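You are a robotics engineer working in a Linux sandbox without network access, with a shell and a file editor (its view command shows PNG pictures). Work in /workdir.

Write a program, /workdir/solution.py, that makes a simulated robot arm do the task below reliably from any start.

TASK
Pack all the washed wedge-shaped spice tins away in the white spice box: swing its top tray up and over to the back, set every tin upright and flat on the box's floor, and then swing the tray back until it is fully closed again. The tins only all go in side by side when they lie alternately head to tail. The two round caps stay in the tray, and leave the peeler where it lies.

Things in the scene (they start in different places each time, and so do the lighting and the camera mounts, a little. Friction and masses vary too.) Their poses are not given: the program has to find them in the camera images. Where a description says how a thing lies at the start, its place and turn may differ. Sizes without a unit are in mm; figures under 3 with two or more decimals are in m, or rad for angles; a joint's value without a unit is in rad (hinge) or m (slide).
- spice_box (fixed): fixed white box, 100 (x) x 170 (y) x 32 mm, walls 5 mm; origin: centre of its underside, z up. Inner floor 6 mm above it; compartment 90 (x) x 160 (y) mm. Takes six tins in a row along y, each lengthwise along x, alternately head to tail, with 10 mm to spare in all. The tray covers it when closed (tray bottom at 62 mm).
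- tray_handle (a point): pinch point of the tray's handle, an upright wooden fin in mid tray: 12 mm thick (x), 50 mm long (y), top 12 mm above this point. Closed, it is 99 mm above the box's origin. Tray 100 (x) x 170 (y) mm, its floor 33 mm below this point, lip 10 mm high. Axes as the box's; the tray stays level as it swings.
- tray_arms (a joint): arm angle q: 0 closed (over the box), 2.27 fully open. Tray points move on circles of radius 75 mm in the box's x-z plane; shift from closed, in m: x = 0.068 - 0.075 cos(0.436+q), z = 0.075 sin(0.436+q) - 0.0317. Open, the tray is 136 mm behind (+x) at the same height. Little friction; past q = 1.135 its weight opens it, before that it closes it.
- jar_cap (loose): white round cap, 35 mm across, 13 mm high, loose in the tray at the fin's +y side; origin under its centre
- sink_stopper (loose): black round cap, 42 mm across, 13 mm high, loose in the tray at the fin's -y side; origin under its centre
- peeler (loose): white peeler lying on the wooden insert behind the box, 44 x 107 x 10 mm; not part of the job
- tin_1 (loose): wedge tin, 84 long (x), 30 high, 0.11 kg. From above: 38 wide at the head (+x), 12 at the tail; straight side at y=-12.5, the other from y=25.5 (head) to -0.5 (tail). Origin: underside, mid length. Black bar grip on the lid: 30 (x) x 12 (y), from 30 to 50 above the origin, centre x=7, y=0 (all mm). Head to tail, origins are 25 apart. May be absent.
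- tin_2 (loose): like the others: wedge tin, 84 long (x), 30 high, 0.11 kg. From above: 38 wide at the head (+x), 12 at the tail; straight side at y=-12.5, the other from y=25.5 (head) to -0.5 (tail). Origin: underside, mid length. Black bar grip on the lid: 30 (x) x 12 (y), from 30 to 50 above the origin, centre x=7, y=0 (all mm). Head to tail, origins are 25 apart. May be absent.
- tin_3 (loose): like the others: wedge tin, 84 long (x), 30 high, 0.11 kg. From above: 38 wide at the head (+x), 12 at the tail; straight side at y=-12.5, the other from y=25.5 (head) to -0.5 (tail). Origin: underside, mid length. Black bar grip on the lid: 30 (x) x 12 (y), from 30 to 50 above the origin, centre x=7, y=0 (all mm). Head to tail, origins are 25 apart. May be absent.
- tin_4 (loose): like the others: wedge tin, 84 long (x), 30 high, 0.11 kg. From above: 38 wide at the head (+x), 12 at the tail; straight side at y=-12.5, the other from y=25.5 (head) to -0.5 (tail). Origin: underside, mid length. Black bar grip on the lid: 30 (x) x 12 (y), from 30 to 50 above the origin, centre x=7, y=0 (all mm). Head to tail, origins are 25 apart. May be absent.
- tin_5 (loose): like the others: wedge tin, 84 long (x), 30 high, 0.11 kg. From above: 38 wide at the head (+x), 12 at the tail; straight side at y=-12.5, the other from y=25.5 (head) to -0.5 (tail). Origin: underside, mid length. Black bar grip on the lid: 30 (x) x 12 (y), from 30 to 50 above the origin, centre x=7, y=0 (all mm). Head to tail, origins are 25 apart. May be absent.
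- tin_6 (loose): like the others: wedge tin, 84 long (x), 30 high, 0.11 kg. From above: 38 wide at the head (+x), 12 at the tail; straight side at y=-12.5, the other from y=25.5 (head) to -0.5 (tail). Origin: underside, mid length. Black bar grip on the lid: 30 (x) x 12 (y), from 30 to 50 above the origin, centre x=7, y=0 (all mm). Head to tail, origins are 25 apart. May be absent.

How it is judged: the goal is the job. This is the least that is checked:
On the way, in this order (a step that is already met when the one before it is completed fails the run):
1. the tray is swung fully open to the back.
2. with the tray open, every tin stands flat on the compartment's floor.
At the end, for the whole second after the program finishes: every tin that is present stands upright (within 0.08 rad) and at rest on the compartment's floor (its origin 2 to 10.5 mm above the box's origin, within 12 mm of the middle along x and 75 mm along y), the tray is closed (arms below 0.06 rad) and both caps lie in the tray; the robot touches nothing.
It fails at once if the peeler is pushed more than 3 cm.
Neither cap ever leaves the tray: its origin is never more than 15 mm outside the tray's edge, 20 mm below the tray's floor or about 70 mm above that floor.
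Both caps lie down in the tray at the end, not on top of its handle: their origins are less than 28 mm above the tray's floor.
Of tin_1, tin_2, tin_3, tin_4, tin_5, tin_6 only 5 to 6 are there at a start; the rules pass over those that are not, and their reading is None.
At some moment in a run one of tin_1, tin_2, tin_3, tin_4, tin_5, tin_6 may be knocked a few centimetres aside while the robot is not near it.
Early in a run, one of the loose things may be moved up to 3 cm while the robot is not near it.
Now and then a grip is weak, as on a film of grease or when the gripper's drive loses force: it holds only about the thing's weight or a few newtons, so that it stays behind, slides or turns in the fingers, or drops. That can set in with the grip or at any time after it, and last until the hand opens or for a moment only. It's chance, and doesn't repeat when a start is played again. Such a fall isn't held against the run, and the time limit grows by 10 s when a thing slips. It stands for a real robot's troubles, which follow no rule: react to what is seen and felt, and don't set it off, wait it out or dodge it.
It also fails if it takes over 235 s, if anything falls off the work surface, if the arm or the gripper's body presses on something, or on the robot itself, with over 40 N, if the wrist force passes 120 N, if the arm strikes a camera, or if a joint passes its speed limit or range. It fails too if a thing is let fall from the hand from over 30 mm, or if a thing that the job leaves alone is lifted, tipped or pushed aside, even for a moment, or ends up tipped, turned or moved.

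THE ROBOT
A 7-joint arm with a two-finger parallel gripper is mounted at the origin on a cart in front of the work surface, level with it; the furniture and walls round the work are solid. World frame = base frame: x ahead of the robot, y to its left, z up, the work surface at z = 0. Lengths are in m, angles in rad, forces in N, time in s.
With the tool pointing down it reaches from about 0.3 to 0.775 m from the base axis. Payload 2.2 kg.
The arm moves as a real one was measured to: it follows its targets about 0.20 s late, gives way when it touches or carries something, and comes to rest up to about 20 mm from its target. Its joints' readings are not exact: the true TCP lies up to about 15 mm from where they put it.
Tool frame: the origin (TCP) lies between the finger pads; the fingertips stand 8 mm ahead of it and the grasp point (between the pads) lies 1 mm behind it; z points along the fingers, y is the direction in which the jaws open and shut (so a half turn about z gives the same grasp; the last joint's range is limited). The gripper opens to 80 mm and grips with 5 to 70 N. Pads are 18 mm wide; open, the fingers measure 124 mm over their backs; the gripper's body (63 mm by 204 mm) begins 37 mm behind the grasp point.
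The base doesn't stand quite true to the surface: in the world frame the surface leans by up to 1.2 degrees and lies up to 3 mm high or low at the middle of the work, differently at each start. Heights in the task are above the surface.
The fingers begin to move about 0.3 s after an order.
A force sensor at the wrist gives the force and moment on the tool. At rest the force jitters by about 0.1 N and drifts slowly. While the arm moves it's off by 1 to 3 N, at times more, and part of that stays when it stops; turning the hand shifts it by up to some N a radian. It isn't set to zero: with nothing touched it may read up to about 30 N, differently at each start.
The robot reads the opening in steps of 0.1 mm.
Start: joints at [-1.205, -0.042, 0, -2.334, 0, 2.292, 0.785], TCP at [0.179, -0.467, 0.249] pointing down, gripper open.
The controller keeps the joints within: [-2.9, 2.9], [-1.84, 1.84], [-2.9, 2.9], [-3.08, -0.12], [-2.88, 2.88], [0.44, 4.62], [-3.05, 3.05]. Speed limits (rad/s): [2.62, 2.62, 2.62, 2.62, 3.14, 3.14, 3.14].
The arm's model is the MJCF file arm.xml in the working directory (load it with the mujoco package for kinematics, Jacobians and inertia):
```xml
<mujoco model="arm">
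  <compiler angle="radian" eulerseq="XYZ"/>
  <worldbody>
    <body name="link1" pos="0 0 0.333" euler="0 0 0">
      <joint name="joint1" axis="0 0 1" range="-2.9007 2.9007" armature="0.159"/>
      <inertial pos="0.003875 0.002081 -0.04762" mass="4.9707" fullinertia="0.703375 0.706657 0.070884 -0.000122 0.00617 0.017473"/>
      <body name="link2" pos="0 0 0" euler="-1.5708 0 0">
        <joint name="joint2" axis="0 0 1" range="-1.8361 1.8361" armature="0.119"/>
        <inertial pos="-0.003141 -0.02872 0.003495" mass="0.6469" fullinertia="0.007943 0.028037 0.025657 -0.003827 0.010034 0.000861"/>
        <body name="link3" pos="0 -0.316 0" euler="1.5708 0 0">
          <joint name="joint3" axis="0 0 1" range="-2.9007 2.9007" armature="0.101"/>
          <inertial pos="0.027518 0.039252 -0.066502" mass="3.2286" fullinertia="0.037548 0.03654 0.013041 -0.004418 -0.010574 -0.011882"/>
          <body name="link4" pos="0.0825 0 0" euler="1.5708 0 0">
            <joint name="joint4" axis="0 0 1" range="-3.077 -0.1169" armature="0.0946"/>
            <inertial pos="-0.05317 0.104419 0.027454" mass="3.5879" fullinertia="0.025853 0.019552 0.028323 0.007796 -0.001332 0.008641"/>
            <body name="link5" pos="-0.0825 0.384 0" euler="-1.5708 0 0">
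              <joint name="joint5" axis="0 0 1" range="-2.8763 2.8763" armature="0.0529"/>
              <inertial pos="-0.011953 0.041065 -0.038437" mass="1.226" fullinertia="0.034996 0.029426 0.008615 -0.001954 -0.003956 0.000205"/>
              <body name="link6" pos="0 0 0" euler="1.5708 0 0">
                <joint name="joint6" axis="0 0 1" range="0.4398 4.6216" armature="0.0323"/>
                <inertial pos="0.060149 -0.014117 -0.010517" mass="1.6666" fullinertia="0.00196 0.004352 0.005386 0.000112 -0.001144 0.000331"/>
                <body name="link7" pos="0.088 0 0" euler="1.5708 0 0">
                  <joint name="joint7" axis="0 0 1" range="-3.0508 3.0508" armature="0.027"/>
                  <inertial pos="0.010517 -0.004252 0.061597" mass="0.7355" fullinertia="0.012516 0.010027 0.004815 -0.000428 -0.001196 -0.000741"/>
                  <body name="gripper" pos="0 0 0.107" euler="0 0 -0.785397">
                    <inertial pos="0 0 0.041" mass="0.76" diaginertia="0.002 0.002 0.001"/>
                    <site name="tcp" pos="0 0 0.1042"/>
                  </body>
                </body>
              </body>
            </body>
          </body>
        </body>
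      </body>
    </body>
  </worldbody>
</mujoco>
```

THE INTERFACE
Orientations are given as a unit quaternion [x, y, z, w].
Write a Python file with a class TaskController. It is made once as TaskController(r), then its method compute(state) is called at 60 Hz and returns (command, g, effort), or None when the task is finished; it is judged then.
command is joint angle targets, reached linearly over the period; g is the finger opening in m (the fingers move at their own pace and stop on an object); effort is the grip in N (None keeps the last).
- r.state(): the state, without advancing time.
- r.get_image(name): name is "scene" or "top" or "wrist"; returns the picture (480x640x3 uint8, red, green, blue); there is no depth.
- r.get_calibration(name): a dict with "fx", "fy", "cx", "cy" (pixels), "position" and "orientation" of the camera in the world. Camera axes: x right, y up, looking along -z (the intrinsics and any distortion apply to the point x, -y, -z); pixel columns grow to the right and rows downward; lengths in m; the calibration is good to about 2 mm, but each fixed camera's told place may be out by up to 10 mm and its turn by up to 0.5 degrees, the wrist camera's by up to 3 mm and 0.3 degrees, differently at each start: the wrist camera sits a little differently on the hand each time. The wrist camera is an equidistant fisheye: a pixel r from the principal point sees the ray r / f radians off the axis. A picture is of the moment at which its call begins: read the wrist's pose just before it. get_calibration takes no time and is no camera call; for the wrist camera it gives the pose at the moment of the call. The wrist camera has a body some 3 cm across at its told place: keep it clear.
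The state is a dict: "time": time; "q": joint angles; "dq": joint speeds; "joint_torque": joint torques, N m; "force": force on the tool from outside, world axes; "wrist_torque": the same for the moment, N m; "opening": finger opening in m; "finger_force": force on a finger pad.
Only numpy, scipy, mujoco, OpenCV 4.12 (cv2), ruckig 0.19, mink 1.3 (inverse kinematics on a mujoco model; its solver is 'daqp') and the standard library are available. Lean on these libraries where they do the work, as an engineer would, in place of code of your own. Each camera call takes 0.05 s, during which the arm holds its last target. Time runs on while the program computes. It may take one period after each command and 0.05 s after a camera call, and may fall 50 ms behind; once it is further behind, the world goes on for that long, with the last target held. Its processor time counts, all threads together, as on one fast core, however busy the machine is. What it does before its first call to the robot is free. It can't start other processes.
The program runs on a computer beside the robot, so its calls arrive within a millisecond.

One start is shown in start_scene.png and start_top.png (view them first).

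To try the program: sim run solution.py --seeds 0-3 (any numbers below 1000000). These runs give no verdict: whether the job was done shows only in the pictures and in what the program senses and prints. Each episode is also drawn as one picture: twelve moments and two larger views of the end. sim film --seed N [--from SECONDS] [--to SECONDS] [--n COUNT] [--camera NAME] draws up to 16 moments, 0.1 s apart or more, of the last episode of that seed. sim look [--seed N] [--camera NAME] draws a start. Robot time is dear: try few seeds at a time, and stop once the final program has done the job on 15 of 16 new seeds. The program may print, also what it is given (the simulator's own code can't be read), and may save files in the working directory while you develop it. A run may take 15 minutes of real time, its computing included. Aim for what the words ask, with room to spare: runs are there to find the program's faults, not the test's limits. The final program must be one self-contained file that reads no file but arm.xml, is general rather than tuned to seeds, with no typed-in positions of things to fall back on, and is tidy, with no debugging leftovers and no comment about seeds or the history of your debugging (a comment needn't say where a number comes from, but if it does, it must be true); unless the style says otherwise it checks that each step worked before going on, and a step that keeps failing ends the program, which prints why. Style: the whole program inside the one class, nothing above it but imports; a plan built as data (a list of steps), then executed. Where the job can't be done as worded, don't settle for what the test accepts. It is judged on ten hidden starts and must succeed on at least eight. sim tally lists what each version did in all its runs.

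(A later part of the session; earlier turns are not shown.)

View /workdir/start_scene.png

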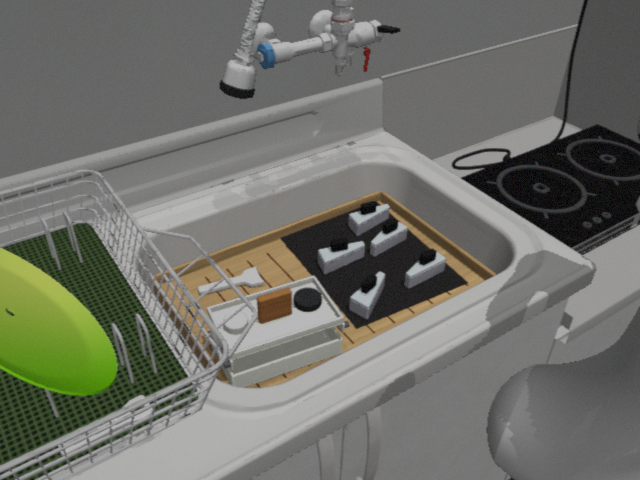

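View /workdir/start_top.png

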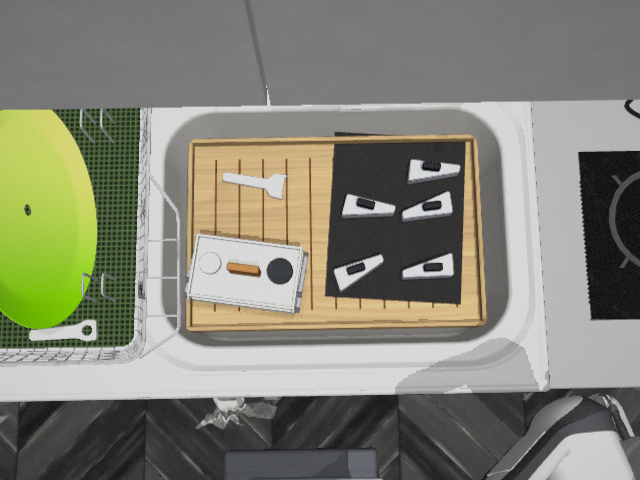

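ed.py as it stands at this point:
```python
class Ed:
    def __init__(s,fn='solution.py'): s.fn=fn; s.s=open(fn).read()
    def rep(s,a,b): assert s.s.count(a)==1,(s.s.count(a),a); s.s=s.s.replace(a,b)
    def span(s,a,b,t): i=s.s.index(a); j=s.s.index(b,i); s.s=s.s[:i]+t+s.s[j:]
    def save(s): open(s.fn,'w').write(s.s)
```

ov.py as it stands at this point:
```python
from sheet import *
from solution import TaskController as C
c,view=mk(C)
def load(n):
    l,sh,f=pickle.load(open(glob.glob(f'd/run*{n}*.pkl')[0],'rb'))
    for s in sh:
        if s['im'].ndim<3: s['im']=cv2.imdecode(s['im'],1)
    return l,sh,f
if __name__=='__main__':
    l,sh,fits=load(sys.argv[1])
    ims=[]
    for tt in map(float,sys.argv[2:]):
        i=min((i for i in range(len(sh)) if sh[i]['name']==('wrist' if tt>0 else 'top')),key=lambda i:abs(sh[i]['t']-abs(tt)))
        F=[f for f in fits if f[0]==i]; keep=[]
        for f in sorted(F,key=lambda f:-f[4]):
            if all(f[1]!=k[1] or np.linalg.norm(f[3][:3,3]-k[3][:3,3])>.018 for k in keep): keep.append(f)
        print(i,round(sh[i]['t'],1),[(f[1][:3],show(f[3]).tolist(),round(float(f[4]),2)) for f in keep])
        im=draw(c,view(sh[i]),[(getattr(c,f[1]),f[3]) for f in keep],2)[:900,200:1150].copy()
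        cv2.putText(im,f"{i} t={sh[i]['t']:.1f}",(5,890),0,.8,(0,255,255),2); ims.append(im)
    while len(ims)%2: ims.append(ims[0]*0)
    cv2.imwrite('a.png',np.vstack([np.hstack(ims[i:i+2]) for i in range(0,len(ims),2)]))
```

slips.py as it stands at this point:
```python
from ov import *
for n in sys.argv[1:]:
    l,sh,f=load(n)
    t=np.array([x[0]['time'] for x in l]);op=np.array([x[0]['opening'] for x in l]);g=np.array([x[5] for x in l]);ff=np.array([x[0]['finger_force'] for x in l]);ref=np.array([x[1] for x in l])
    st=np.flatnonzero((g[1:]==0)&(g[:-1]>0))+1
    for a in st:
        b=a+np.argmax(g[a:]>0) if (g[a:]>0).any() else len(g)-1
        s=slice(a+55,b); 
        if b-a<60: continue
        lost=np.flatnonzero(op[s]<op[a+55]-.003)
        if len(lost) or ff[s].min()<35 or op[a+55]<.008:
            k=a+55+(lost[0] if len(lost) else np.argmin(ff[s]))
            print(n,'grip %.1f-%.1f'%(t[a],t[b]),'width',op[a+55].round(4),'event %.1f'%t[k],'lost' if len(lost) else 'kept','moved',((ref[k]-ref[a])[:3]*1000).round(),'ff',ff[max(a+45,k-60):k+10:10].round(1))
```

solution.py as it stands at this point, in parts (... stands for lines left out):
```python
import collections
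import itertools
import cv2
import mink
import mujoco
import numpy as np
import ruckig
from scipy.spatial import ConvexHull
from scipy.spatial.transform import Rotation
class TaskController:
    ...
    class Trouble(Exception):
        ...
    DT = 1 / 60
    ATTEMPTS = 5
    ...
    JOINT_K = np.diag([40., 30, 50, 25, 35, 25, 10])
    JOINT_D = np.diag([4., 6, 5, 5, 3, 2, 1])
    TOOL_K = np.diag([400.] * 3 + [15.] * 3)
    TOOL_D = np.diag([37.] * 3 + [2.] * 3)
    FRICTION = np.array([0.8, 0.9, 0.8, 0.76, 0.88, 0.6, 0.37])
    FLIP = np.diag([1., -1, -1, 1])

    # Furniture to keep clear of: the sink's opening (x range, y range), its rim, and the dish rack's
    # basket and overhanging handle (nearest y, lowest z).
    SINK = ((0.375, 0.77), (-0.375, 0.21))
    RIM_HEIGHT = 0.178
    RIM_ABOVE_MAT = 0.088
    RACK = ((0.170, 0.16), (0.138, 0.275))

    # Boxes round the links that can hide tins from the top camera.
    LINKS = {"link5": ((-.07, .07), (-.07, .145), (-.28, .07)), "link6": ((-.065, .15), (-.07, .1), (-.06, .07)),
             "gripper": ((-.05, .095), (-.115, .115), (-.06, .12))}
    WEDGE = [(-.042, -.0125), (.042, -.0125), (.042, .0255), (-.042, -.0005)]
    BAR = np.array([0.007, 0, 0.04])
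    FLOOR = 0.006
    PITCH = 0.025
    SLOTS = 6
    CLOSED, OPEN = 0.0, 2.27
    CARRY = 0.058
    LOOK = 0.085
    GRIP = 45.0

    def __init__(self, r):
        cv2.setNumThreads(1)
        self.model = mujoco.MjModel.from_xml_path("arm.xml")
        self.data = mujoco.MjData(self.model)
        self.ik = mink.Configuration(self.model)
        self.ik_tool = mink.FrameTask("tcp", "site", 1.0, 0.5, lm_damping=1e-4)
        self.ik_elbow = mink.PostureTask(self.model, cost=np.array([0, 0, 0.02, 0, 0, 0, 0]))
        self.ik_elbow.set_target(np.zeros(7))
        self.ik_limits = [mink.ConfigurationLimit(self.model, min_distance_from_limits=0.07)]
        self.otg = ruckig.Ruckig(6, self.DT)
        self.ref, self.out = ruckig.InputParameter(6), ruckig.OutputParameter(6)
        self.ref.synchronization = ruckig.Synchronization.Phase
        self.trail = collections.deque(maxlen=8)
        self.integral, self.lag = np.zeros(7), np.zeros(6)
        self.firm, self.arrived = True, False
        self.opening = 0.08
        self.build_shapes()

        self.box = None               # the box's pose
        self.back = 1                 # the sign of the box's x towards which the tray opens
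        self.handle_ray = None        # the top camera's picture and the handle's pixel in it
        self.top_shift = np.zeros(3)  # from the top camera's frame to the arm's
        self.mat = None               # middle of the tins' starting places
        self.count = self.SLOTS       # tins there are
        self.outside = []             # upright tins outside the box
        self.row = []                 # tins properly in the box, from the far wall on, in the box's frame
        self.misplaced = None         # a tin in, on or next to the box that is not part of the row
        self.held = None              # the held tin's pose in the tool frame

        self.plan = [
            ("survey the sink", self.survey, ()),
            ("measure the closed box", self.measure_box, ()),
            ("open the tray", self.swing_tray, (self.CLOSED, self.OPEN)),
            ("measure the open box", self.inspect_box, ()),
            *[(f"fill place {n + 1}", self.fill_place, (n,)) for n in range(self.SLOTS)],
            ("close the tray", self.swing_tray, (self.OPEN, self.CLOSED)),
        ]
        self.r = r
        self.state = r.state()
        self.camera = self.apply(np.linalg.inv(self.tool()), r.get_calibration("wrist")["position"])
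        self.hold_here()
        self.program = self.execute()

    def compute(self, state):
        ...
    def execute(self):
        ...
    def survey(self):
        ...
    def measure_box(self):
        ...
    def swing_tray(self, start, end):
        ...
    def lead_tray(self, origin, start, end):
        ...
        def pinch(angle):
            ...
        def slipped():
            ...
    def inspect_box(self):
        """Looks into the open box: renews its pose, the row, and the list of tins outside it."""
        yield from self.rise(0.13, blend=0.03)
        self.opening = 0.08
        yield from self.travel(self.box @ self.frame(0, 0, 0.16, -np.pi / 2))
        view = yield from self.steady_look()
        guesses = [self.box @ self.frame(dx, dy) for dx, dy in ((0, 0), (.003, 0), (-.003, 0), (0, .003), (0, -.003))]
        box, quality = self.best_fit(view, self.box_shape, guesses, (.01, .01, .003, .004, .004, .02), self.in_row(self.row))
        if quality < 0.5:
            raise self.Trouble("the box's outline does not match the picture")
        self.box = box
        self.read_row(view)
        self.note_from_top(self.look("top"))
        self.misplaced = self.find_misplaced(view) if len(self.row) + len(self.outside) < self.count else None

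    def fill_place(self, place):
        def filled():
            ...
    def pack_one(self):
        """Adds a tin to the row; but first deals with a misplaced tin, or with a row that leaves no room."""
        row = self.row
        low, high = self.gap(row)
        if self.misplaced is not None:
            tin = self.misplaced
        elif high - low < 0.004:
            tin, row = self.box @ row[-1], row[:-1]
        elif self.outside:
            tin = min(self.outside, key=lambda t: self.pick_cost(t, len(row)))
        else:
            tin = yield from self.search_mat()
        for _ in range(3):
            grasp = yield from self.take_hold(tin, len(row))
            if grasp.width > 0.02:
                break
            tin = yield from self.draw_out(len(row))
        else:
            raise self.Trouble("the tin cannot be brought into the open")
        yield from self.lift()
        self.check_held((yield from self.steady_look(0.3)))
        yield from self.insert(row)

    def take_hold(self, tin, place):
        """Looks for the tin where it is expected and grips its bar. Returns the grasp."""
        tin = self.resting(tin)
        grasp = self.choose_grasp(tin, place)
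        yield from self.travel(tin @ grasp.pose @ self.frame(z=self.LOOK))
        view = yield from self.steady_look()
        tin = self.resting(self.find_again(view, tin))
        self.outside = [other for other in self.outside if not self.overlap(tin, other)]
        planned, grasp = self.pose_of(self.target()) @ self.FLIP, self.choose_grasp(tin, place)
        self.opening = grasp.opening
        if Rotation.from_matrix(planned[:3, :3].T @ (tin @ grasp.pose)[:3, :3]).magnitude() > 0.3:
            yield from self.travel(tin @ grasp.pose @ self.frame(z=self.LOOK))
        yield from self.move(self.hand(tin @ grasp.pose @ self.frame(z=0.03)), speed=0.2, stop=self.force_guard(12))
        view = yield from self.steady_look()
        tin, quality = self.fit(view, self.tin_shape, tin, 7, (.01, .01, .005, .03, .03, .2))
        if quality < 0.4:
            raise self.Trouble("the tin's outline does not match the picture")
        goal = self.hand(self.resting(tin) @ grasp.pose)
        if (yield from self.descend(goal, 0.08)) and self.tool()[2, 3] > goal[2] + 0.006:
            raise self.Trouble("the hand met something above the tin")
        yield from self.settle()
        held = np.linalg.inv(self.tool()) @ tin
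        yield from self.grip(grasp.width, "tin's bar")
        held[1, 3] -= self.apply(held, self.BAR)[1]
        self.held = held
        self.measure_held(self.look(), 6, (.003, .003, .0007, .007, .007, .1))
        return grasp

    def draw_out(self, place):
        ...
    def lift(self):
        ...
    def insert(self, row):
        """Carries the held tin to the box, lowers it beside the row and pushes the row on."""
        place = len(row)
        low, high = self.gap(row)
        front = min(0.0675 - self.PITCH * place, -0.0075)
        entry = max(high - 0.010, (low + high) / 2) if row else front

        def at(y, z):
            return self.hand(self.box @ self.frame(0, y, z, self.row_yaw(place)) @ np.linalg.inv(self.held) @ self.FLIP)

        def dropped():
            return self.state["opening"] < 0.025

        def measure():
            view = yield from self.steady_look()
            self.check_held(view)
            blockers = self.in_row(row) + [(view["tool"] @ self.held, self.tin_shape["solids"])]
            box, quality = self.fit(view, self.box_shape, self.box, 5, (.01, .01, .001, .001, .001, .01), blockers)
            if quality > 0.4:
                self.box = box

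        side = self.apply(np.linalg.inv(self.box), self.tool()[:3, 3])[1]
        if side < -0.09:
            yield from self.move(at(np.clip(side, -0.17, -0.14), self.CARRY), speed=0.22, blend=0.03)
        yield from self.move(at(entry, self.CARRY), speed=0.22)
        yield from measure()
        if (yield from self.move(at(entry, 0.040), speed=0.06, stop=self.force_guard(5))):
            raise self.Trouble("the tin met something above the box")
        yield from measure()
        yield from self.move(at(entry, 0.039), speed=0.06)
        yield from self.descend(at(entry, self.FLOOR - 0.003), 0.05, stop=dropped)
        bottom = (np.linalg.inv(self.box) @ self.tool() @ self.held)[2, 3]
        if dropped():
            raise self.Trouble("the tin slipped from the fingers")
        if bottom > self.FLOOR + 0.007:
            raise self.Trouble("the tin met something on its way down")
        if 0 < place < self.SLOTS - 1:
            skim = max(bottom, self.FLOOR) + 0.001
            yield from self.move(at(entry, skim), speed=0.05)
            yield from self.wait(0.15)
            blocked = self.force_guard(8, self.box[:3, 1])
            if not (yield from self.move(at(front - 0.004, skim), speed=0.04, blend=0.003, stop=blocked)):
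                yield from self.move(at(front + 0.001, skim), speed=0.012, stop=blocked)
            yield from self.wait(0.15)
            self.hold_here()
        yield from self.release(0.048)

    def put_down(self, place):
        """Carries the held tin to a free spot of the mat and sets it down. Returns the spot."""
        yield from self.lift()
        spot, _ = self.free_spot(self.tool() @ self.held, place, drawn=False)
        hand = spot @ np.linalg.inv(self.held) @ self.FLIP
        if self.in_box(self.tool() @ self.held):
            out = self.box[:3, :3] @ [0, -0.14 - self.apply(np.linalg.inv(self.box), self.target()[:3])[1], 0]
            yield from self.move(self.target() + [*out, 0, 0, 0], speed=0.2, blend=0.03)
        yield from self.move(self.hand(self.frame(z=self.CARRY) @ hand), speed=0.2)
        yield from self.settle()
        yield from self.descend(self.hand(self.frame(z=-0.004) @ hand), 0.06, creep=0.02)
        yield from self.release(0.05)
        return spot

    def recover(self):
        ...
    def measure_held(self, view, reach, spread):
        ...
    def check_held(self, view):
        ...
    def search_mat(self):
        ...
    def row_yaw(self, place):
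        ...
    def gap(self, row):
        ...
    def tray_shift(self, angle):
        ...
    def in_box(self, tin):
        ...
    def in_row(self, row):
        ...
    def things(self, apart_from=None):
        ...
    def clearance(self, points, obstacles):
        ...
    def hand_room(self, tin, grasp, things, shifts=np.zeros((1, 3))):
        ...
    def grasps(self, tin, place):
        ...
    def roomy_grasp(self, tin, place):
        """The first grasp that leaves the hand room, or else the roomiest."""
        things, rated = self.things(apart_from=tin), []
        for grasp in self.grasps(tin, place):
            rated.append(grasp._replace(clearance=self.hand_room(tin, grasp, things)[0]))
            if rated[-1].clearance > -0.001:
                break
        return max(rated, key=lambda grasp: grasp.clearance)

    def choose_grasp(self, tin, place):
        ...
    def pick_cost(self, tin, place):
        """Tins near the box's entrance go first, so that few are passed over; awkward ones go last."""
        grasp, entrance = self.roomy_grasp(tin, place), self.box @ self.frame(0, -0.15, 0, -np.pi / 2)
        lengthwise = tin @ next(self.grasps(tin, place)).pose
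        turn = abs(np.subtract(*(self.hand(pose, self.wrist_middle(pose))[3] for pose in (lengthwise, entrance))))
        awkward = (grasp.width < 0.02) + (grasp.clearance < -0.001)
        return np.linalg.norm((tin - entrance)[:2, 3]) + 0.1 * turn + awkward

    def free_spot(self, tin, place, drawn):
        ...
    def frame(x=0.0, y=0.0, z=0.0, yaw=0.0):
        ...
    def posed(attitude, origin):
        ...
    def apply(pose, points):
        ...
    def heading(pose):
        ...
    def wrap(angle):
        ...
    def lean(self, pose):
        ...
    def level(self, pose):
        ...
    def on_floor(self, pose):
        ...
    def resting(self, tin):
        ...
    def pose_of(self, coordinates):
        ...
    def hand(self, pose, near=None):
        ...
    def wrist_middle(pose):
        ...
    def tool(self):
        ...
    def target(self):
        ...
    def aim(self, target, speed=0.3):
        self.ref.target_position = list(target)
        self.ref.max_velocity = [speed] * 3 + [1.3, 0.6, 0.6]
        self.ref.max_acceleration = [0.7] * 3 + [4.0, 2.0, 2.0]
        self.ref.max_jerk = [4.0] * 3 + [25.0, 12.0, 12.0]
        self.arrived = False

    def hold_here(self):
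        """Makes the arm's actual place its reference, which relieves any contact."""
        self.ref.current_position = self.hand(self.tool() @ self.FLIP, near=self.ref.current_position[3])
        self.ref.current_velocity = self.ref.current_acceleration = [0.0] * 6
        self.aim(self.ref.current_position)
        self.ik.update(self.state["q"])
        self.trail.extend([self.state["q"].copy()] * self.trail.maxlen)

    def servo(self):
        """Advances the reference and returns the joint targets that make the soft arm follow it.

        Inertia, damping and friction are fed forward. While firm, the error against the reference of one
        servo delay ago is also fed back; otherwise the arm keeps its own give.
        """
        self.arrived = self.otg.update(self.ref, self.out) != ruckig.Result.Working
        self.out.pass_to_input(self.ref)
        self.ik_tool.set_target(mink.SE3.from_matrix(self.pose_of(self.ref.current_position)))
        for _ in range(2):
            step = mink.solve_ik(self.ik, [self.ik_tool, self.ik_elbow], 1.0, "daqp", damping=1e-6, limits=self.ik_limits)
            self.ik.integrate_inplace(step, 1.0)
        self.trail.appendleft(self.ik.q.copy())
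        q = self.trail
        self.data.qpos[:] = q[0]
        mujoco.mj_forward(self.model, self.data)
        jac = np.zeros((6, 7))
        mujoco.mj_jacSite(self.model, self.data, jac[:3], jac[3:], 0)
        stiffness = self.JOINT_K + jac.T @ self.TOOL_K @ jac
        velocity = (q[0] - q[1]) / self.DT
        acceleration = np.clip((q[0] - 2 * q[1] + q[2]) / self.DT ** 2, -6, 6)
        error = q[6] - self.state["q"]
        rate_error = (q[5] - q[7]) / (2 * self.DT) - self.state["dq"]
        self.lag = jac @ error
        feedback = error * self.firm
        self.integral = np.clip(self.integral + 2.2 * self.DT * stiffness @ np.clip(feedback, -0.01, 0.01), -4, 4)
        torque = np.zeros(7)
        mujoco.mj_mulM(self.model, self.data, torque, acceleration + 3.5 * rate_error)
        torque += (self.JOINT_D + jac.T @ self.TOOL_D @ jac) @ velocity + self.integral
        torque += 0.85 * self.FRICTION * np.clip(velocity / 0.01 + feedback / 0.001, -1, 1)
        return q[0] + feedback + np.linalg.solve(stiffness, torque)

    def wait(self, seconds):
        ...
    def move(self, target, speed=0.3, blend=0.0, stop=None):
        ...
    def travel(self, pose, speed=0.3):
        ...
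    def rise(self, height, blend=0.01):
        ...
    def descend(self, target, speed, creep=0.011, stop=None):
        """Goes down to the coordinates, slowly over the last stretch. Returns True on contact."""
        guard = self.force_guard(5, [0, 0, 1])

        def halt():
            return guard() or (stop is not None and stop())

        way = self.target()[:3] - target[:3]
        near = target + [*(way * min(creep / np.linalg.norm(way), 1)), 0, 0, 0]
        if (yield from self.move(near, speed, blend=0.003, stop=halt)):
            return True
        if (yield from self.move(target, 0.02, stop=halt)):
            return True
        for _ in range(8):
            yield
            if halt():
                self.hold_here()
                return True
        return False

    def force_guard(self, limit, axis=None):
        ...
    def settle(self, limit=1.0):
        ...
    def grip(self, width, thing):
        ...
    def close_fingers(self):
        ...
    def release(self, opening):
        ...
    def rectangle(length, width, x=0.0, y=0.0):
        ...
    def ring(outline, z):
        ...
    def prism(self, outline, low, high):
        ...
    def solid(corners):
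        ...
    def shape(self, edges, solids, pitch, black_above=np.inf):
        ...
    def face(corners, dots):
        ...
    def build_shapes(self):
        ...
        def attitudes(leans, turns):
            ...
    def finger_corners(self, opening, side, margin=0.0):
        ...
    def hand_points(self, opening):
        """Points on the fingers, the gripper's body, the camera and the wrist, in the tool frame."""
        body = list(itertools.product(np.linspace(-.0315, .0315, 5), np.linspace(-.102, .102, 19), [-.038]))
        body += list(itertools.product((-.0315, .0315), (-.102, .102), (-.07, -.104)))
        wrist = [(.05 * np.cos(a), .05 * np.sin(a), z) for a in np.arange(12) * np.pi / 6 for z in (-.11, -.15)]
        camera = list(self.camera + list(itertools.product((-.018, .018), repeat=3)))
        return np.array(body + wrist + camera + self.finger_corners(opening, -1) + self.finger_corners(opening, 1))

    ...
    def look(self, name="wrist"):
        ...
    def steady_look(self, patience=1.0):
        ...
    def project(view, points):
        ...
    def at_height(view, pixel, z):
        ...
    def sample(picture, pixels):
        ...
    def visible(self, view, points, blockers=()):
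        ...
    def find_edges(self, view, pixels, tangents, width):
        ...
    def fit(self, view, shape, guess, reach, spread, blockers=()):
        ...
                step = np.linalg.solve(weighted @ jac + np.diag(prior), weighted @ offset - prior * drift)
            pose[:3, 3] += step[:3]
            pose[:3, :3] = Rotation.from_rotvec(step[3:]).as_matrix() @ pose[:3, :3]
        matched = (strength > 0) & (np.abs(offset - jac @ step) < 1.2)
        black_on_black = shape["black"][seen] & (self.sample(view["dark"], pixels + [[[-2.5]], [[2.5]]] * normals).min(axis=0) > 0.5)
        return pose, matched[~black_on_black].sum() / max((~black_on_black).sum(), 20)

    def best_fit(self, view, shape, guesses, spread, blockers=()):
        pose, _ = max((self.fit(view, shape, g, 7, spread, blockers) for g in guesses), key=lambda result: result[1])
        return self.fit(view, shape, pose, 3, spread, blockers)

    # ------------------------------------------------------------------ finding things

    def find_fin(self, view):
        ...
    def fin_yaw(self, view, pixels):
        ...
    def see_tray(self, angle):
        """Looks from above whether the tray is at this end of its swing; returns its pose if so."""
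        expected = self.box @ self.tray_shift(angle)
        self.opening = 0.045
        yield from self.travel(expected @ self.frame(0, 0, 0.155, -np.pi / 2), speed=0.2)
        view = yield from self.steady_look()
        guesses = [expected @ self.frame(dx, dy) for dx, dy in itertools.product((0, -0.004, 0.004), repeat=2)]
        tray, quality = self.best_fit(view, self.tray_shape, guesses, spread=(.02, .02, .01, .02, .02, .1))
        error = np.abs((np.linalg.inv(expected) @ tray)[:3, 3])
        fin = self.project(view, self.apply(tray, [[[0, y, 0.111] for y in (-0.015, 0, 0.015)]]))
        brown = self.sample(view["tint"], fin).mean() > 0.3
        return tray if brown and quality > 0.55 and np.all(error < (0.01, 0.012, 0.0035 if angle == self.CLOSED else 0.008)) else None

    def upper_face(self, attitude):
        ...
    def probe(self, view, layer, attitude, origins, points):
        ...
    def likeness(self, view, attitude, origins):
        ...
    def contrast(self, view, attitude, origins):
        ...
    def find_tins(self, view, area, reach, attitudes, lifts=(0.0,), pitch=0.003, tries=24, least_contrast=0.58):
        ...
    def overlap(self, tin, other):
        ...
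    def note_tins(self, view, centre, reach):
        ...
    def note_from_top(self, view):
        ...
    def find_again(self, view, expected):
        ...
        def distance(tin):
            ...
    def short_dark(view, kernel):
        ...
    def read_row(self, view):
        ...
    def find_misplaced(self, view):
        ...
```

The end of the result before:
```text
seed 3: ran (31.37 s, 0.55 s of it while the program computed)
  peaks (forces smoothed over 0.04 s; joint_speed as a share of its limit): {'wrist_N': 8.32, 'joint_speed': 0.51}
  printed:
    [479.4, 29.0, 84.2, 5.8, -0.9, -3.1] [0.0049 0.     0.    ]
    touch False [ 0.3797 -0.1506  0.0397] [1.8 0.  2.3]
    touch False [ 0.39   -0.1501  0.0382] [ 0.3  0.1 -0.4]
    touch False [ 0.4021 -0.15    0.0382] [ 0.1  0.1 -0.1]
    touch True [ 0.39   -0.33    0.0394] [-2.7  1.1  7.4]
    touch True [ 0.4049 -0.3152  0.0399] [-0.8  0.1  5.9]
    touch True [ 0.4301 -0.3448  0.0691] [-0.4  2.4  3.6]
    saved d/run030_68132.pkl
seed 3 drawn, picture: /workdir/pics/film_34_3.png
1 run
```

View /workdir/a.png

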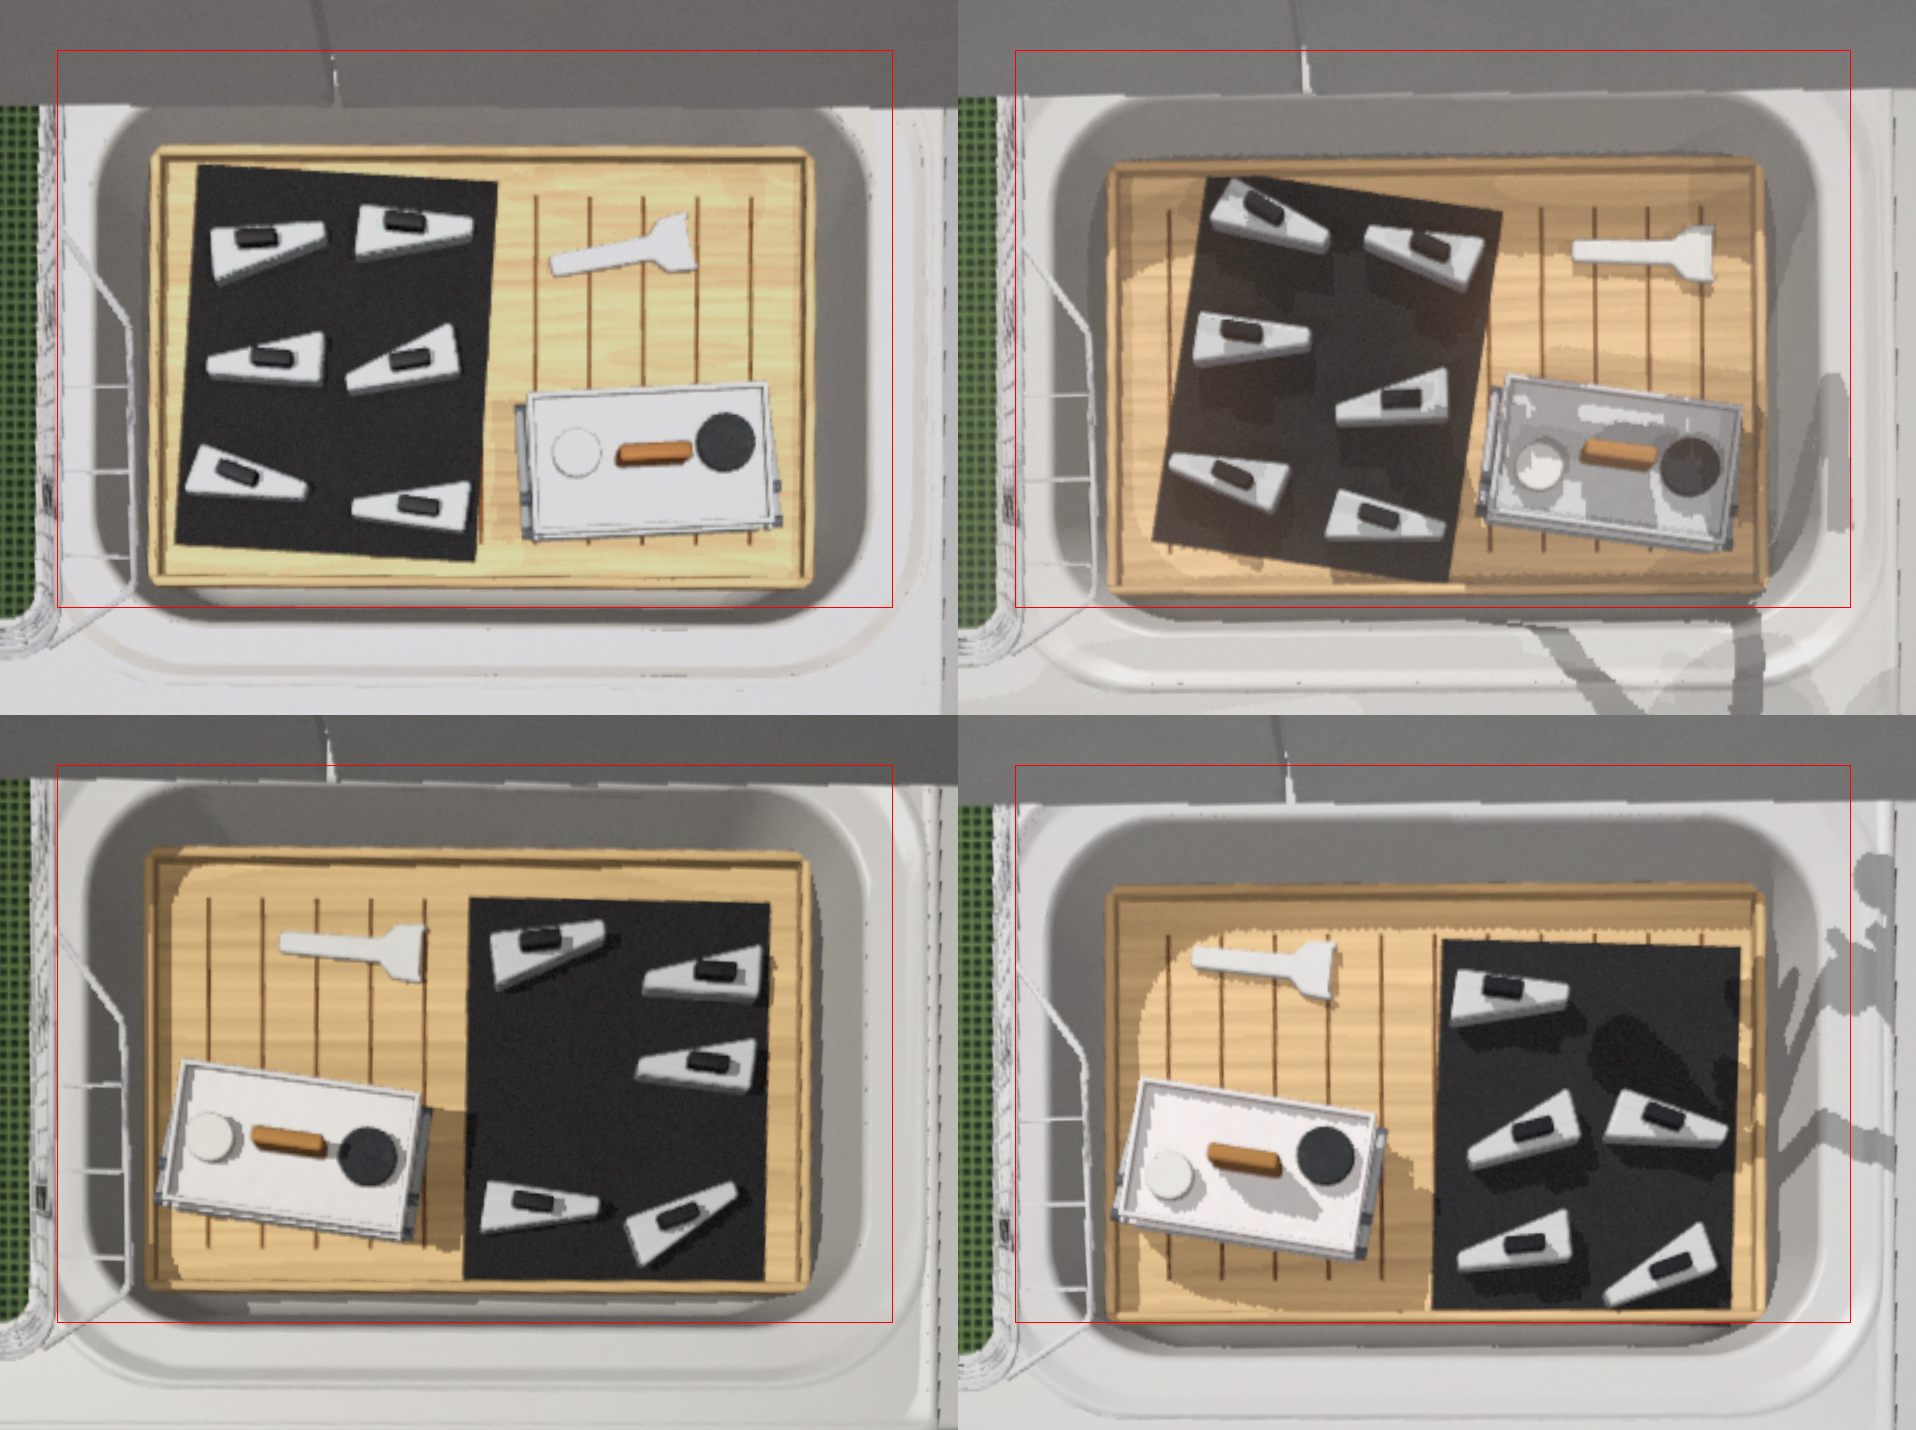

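```bash
cd /workdir; python - <<'E'
from ed import *
e=Ed()
e.rep("SINK = ((0.375, 0.77), (-0.375, 0.21))","SINK = ((0.375, 0.742), (-0.358, 0.185))")
e.rep("box, quality = self.fit(view, self.box_shape, self.box, 5, (.01, .01, .001, .001, .001, .01), blockers)","box, quality = self.best_fit(view, self.box_shape, self.around(self.box, 0.003), (.01, .01, .001, .001, .001, .01), blockers)")
e.rep('''        guesses = [self.box @ self.frame(dx, dy) for dx, dy in ((0, 0), (.003, 0), (-.003, 0), (0, .003), (0, -.003))]
        box, quality = self.best_fit(view, self.box_shape, guesses, (.01, .01, .003, .004, .004, .02), self.in_row(self.row))
''','''        spread = (.01, .01, .001, .002, .002, .02) if self.row else (.01, .01, .01, .03, .03, .03)
        box, quality = self.best_fit(view, self.box_shape, self.around(self.box, 0.003), spread, self.in_row(self.row))
''')
e.rep('''        guesses = [expected @ self.frame(dx, dy) for dx, dy in itertools.product((0, -0.004, 0.004), repeat=2)]
        tray, quality = self.best_fit(view, self.tray_shape, guesses, spread=(.02, .02, .01, .02, .02, .1))
''','''        tray, quality = self.best_fit(view, self.tray_shape, self.around(expected, 0.004), (.02, .02, .01, .02, .02, .1))
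''')
e.rep('''    def best_fit(self''','''    def around(self, pose, step):
        return [pose @ self.frame(dx, dy) for dx, dy in itertools.product((0, -step, step), repeat=2)]

    def best_fit(self''')
e.rep('''            if rated[-1].clearance > -0.001:''','''            if rated[-1].clearance > self.margin:''')
e.rep('''            raise self.Trouble("the hand met something above the tin")''','''            self.margin += 0.007
            raise self.Trouble("the hand met something above the tin")''')
e.rep('''        yield from self.lift()
        self.check_held(''','''        self.margin = self.MARGIN
        yield from self.lift()
        self.check_held(''')
e.rep('''            tin = yield from self.draw_out(len(row))
''','''            tin = yield from self.draw_out(len(row))
            self.margin = self.MARGIN
''')
e.rep("grasp.clearance < -0.001)","grasp.clearance < self.margin)")
e.rep("    LOOK = 0.085\n","    LOOK = 0.085\n    MARGIN = -0.001\n")
e.rep("in the tool frame\n\n        self.plan","in the tool frame\n        self.margin = self.MARGIN     # clearance asked of a grasp; it grows when the hand meets something\n\n        self.plan")
e.save()
E
python - <<'E'
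from ov import *
for n in ('30998','64427'):
    l,sh,fits=load(n); o=[]
    for f in fits:
        if f[1]=='box_shape' and sh[f[0]+1]['name']!='top':
            v=view(sh[f[0]]); T=[g for g in fits if g[0]==f[0] and g[1]=='tin_shape'][-1][3]
            P,q=c.best_fit(v,c.box_shape,c.around(f[2],.003),(.01,.01,.001,.001,.001,.01),[(T,c.tin_shape['solids'])])
            o.append('%d:(%.1f %.1f q%.2f)'%(sh[f[0]]['t'],*P[:2,3]*1000,q))
    print(n,*o)
E
cat > sumry.sh <<'E'
grep -v " row \| held \|drawn" o.txt | sed 's/peaks (forces.*limit)://; s/, [0-9.]* s of it.*//' | grep -v printed | cut -c1-170
grep " row " o.txt | grep "out 0" | cut -c1-220
E
cat solution.py wrap.py > w.py; sim run w.py --seeds 25,27,28,32,39,44 > o.txt; bash sumry.sh
```

```text
30998 25:(479.2 -184.8 q0.69) 25:(479.5 -183.9 q0.78) 49:(480.4 -184.1 q0.77) 50:(480.5 -183.5 q0.73) 75:(479.9 -184.6 q0.69) 75:(480.2 -183.9 q0.67) 99:(480.1 -184.1 q0.78) 100:(480.3 -183.5 q0.74) 129:(479.7 -184.9 q0.75) 129:(480.2 -184.3 q0.69)
64427 22:(479.9 36.5 q0.94) 23:(479.8 36.5 q0.90) 42:(479.2 35.2 q0.82) 43:(479.1 36.1 q0.82) 57:(478.8 35.8 q0.82) 58:(479.0 36.4 q0.75) 75:(479.2 35.5 q0.83) 75:(479.1 36.3 q0.80) 92:(478.7 35.9 q0.80) 92:(478.9 36.4 q0.72) 108:(478.7 35.4 q0.73) 109:(478.5 36.2 q0.73)
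seed 25: ran (53.59 s
   {'wrist_N': 8.65, 'joint_speed': 0.5}
    Traceback (most recent call last):
      File "/workdir/w.py", line 1168, in compute
        try: out=super().compute(st)
                 ~~~~~~~~~~~~~~~^^^^
      File "/workdir/w.py", line 114, in compute
        return self.servo(), self.opening, self.GRIP
               ~~~~~~~~~~^^
      File "/workdir/w.py", line 621, in servo
        self.arrived = self.otg.update(self.ref, self.out) != ruckig.Result.Working
                       ~~~~~~~~~~~~~~~^^^^^^^^^^^^^^^^^^^^
    ruckig.RuckigError: 
    [ruckig] error in step 2 in dof: 3 for t sync: 0.000000 input: 
    inp.synchronization = Synchronization.Phase
    inp.current_position = [0.6519262706839436, 0.01882219796609776, 0.1355683919658545, 1.055804747021384, -0.03644662963012771, 0.01369250722251792]
    inp.current_velocity = [0, 0, -3.469446951953614e-18, 8.511518315651644e-17, -6.776263578034403e-21, 3.081487911019577e-33]
    inp.current_acceleration = [0, 0, 0, -1.77635683940025e-15, 0, 0]
    inp.target_position = [0.6519262706839436, 0.01882219796609776, 0.1355683919658545, 1.055804747021384, -0.03644662963012771, 0.01369250722251792]
    inp.target_velocity = [0, 0, 0, 0, 0, 0]
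    inp.target_acceleration = [0, 0, 0, 0, 0, 0]
    inp.max_velocity = [0.02, 0.02, 0.02, 1.3, 0.6, 0.6]
    inp.max_acceleration = [0.7, 0.7, 0.7, 4, 2, 2]
    inp.max_jerk = [4, 4, 4, 25, 12, 12]
    inp.max_position = [inf, inf, inf, inf, inf, inf]
    inp.min_position = [-inf, -inf, -inf, -inf, -inf, -inf]
    
    
    saved d/run031_06695.pkl
seed 27: ran (130.16 s
   {'wrist_N': 8.71, 'joint_speed': 0.53}
    Done: 5 tins packed and the tray closed
    saved d/run033_29495.pkl
seed 28: ran (125.55 s
   {'wrist_N': 10.27, 'joint_speed': 0.59}
    Done: 6 tins packed and the tray closed
    saved d/run032_80848.pkl
seed 32: ran (144.14 s
   {'wrist_N': 8.31, 'joint_speed': 0.53}
    41.2 s, fill place 2: the tin slipped from the fingers
    Done: 5 tins packed and the tray closed
    saved d/run034_23407.pkl
seed 39: ran (147.19 s
   {'wrist_N': 7.81, 'joint_speed': 0.54}
    Done: 6 tins packed and the tray closed
    saved d/run035_29876.pkl
seed 44: ran (128.2 s
   {'wrist_N': 9.45, 'joint_speed': 0.6}
    Done: 6 tins packed and the tray closed
    saved d/run036_73874.pkl
6 run
    119.3 row [[-3.6, 67.7, 5.8, -0.2], [-1.4, 43.1, 5.8, 1.6], [-3.4, 18.2, 5.8, -1.0], [0.3, -6.3, 5.8, -0.4], [-1.0, -31.5, 5.5, -0.7]] out 0 mis None box [490.0, -214.2, 87.0, 177.3, 1.3, 0.8]
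    114.7 row [[-3.2, 66.6, 5.9, 0.1], [-1.2, 41.3, 5.9, 1.2], [-2.1, 16.9, 5.9, 0.7], [-0.6, -7.7, 6.0, -0.1], [-0.3, -34.4, 5.6, -0.8], [0.8, -65.8, 5.7, -0.4]] out 0 mis None box [498.1, 46.6, 89.0, -8.5, -1.4, -0.8]
    133.2 row [[-3.3, 69.4, 6.0, 1.5], [-1.0, 44.6, 5.8, -0.7], [-0.9, 18.4, 6.0, -1.3], [-0.0, -6.3, 5.8, 0.0], [-0.1, -32.3, 5.9, -0.6]] out 0 mis None box [485.9, -217.3, 90.4, 176.9, 0.7, 1.7]
    136.2 row [[-3.3, 69.3, 6.0, 1.9], [-1.2, 44.5, 5.9, -0.3], [-2.3, 18.1, 5.9, -1.1], [-3.0, -6.2, 6.1, 0.2], [-0.5, -32.9, 5.9, -0.5], [-0.4, -62.2, 6.2, -0.3]] out 0 mis None box [483.1, -192.8, 86.5, 172.8, 1.2, 0.
    117.3 row [[0.2, 69.7, 6.0, 0.9], [-3.2, 41.8, 5.9, 0.5], [-3.2, 17.0, 6.1, -0.3], [-1.6, -7.5, 5.9, 0.4], [-0.3, -34.0, 5.8, -0.4], [-0.1, -66.2, 5.9, -0.3]] out 0 mis None box [484.8, 37.7, 85.5, 9.8, -0.6, -1.7]
```

```bash
cd /workdir; python - <<'E'
from ed import *
e=Ed()
e.rep('''        self.arrived = self.otg.update(self.ref, self.out) != ruckig.Result.Working
        self.out.pass_to_input(self.ref)
''','''        if not self.arrived:
            self.advance_reference()
''')
e.rep('''    def servo(self):''','''    def advance_reference(self):
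        try:
            result = self.otg.update(self.ref, self.out)
        except ruckig.RuckigError:  # synchronising the axes can fail numerically on a vanishingly short move
            self.ref.synchronization = ruckig.Synchronization.No
            result = self.otg.update(self.ref, self.out)
        self.out.pass_to_input(self.ref)
        if result != ruckig.Result.Working:
            self.rest_at(self.target())

    def servo(self):''')
e.rep('''        self.ref.current_position = self.hand(self.tool() @ self.FLIP, near=self.ref.current_position[3])
        self.ref.current_velocity = self.ref.current_acceleration = [0.0] * 6
        self.aim(self.ref.current_position)
''','''        self.rest_at(self.hand(self.tool() @ self.FLIP, near=self.ref.current_position[3]))
''')
e.rep('''    def hold_here(self):''','''    def rest_at(self, coordinates):
        self.ref.current_position = self.ref.target_position = list(coordinates)
        self.ref.current_velocity = self.ref.current_acceleration = [0.0] * 6
        self.arrived = True

    def hold_here(self):''')
e.rep("        self.ref.synchronization = ruckig.Synchronization.Phase\n","")
e.rep("        self.ref.target_position = list(target)\n","        self.ref.target_position = list(target)\n        self.ref.synchronization = ruckig.Synchronization.Phase\n")
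e.rep("min(creep / np.linalg.norm(way), 1))","creep / max(np.linalg.norm(way), creep))")
e.rep('''        yield from measure()
        yield from self.move(at(entry, 0.039), speed=0.06)
''','''        before = self.box
        yield from measure()
        yield from self.move(at(entry, 0.039), speed=0.06)
        # The arm's errors make the box seem to drift as the hand comes down; allow for the rest of the way.
        self.box = self.frame(*1.5 * np.clip((self.box - before)[:2, 3], -0.001, 0.001)) @ self.box
''')
e.rep("Advances the reference and returns the joint targets that make the soft arm follow it.","Advances the reference and returns the joint targets that make the soft arm follow it.")
e.save()
E
python slips.py 30998 87314 80927 29495 80848 23407 29876 73874
```

```text
30998 grip 34.5-37.5 width 0.0296 event 35.8 lost moved [ 0.  0. 49.] ff [45.  45.  45.   9.6  0. ]
30998 grip 124.8-133.1 width 0.0296 event 126.8 kept moved [-0. -0. 52.] ff [45.  45.  45.  45.  45.  45.   8.6]
80927 grip 35.0-38.1 width 0.03 event 36.2 lost moved [ 0.  0. 31.] ff [6.1 5.6 5.6 0. ]
23407 grip 34.8-37.9 width 0.03 event 36.0 lost moved [ 0.  0. 31.] ff [4.  2.7 2.6 0. ]
23407 grip 113.8-116.6 width 0.0119 event 116.2 kept moved [  4. -73.  -5.] ff [7.1 7.1 7.1 7.1 7.1 7.1 7.1]
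```

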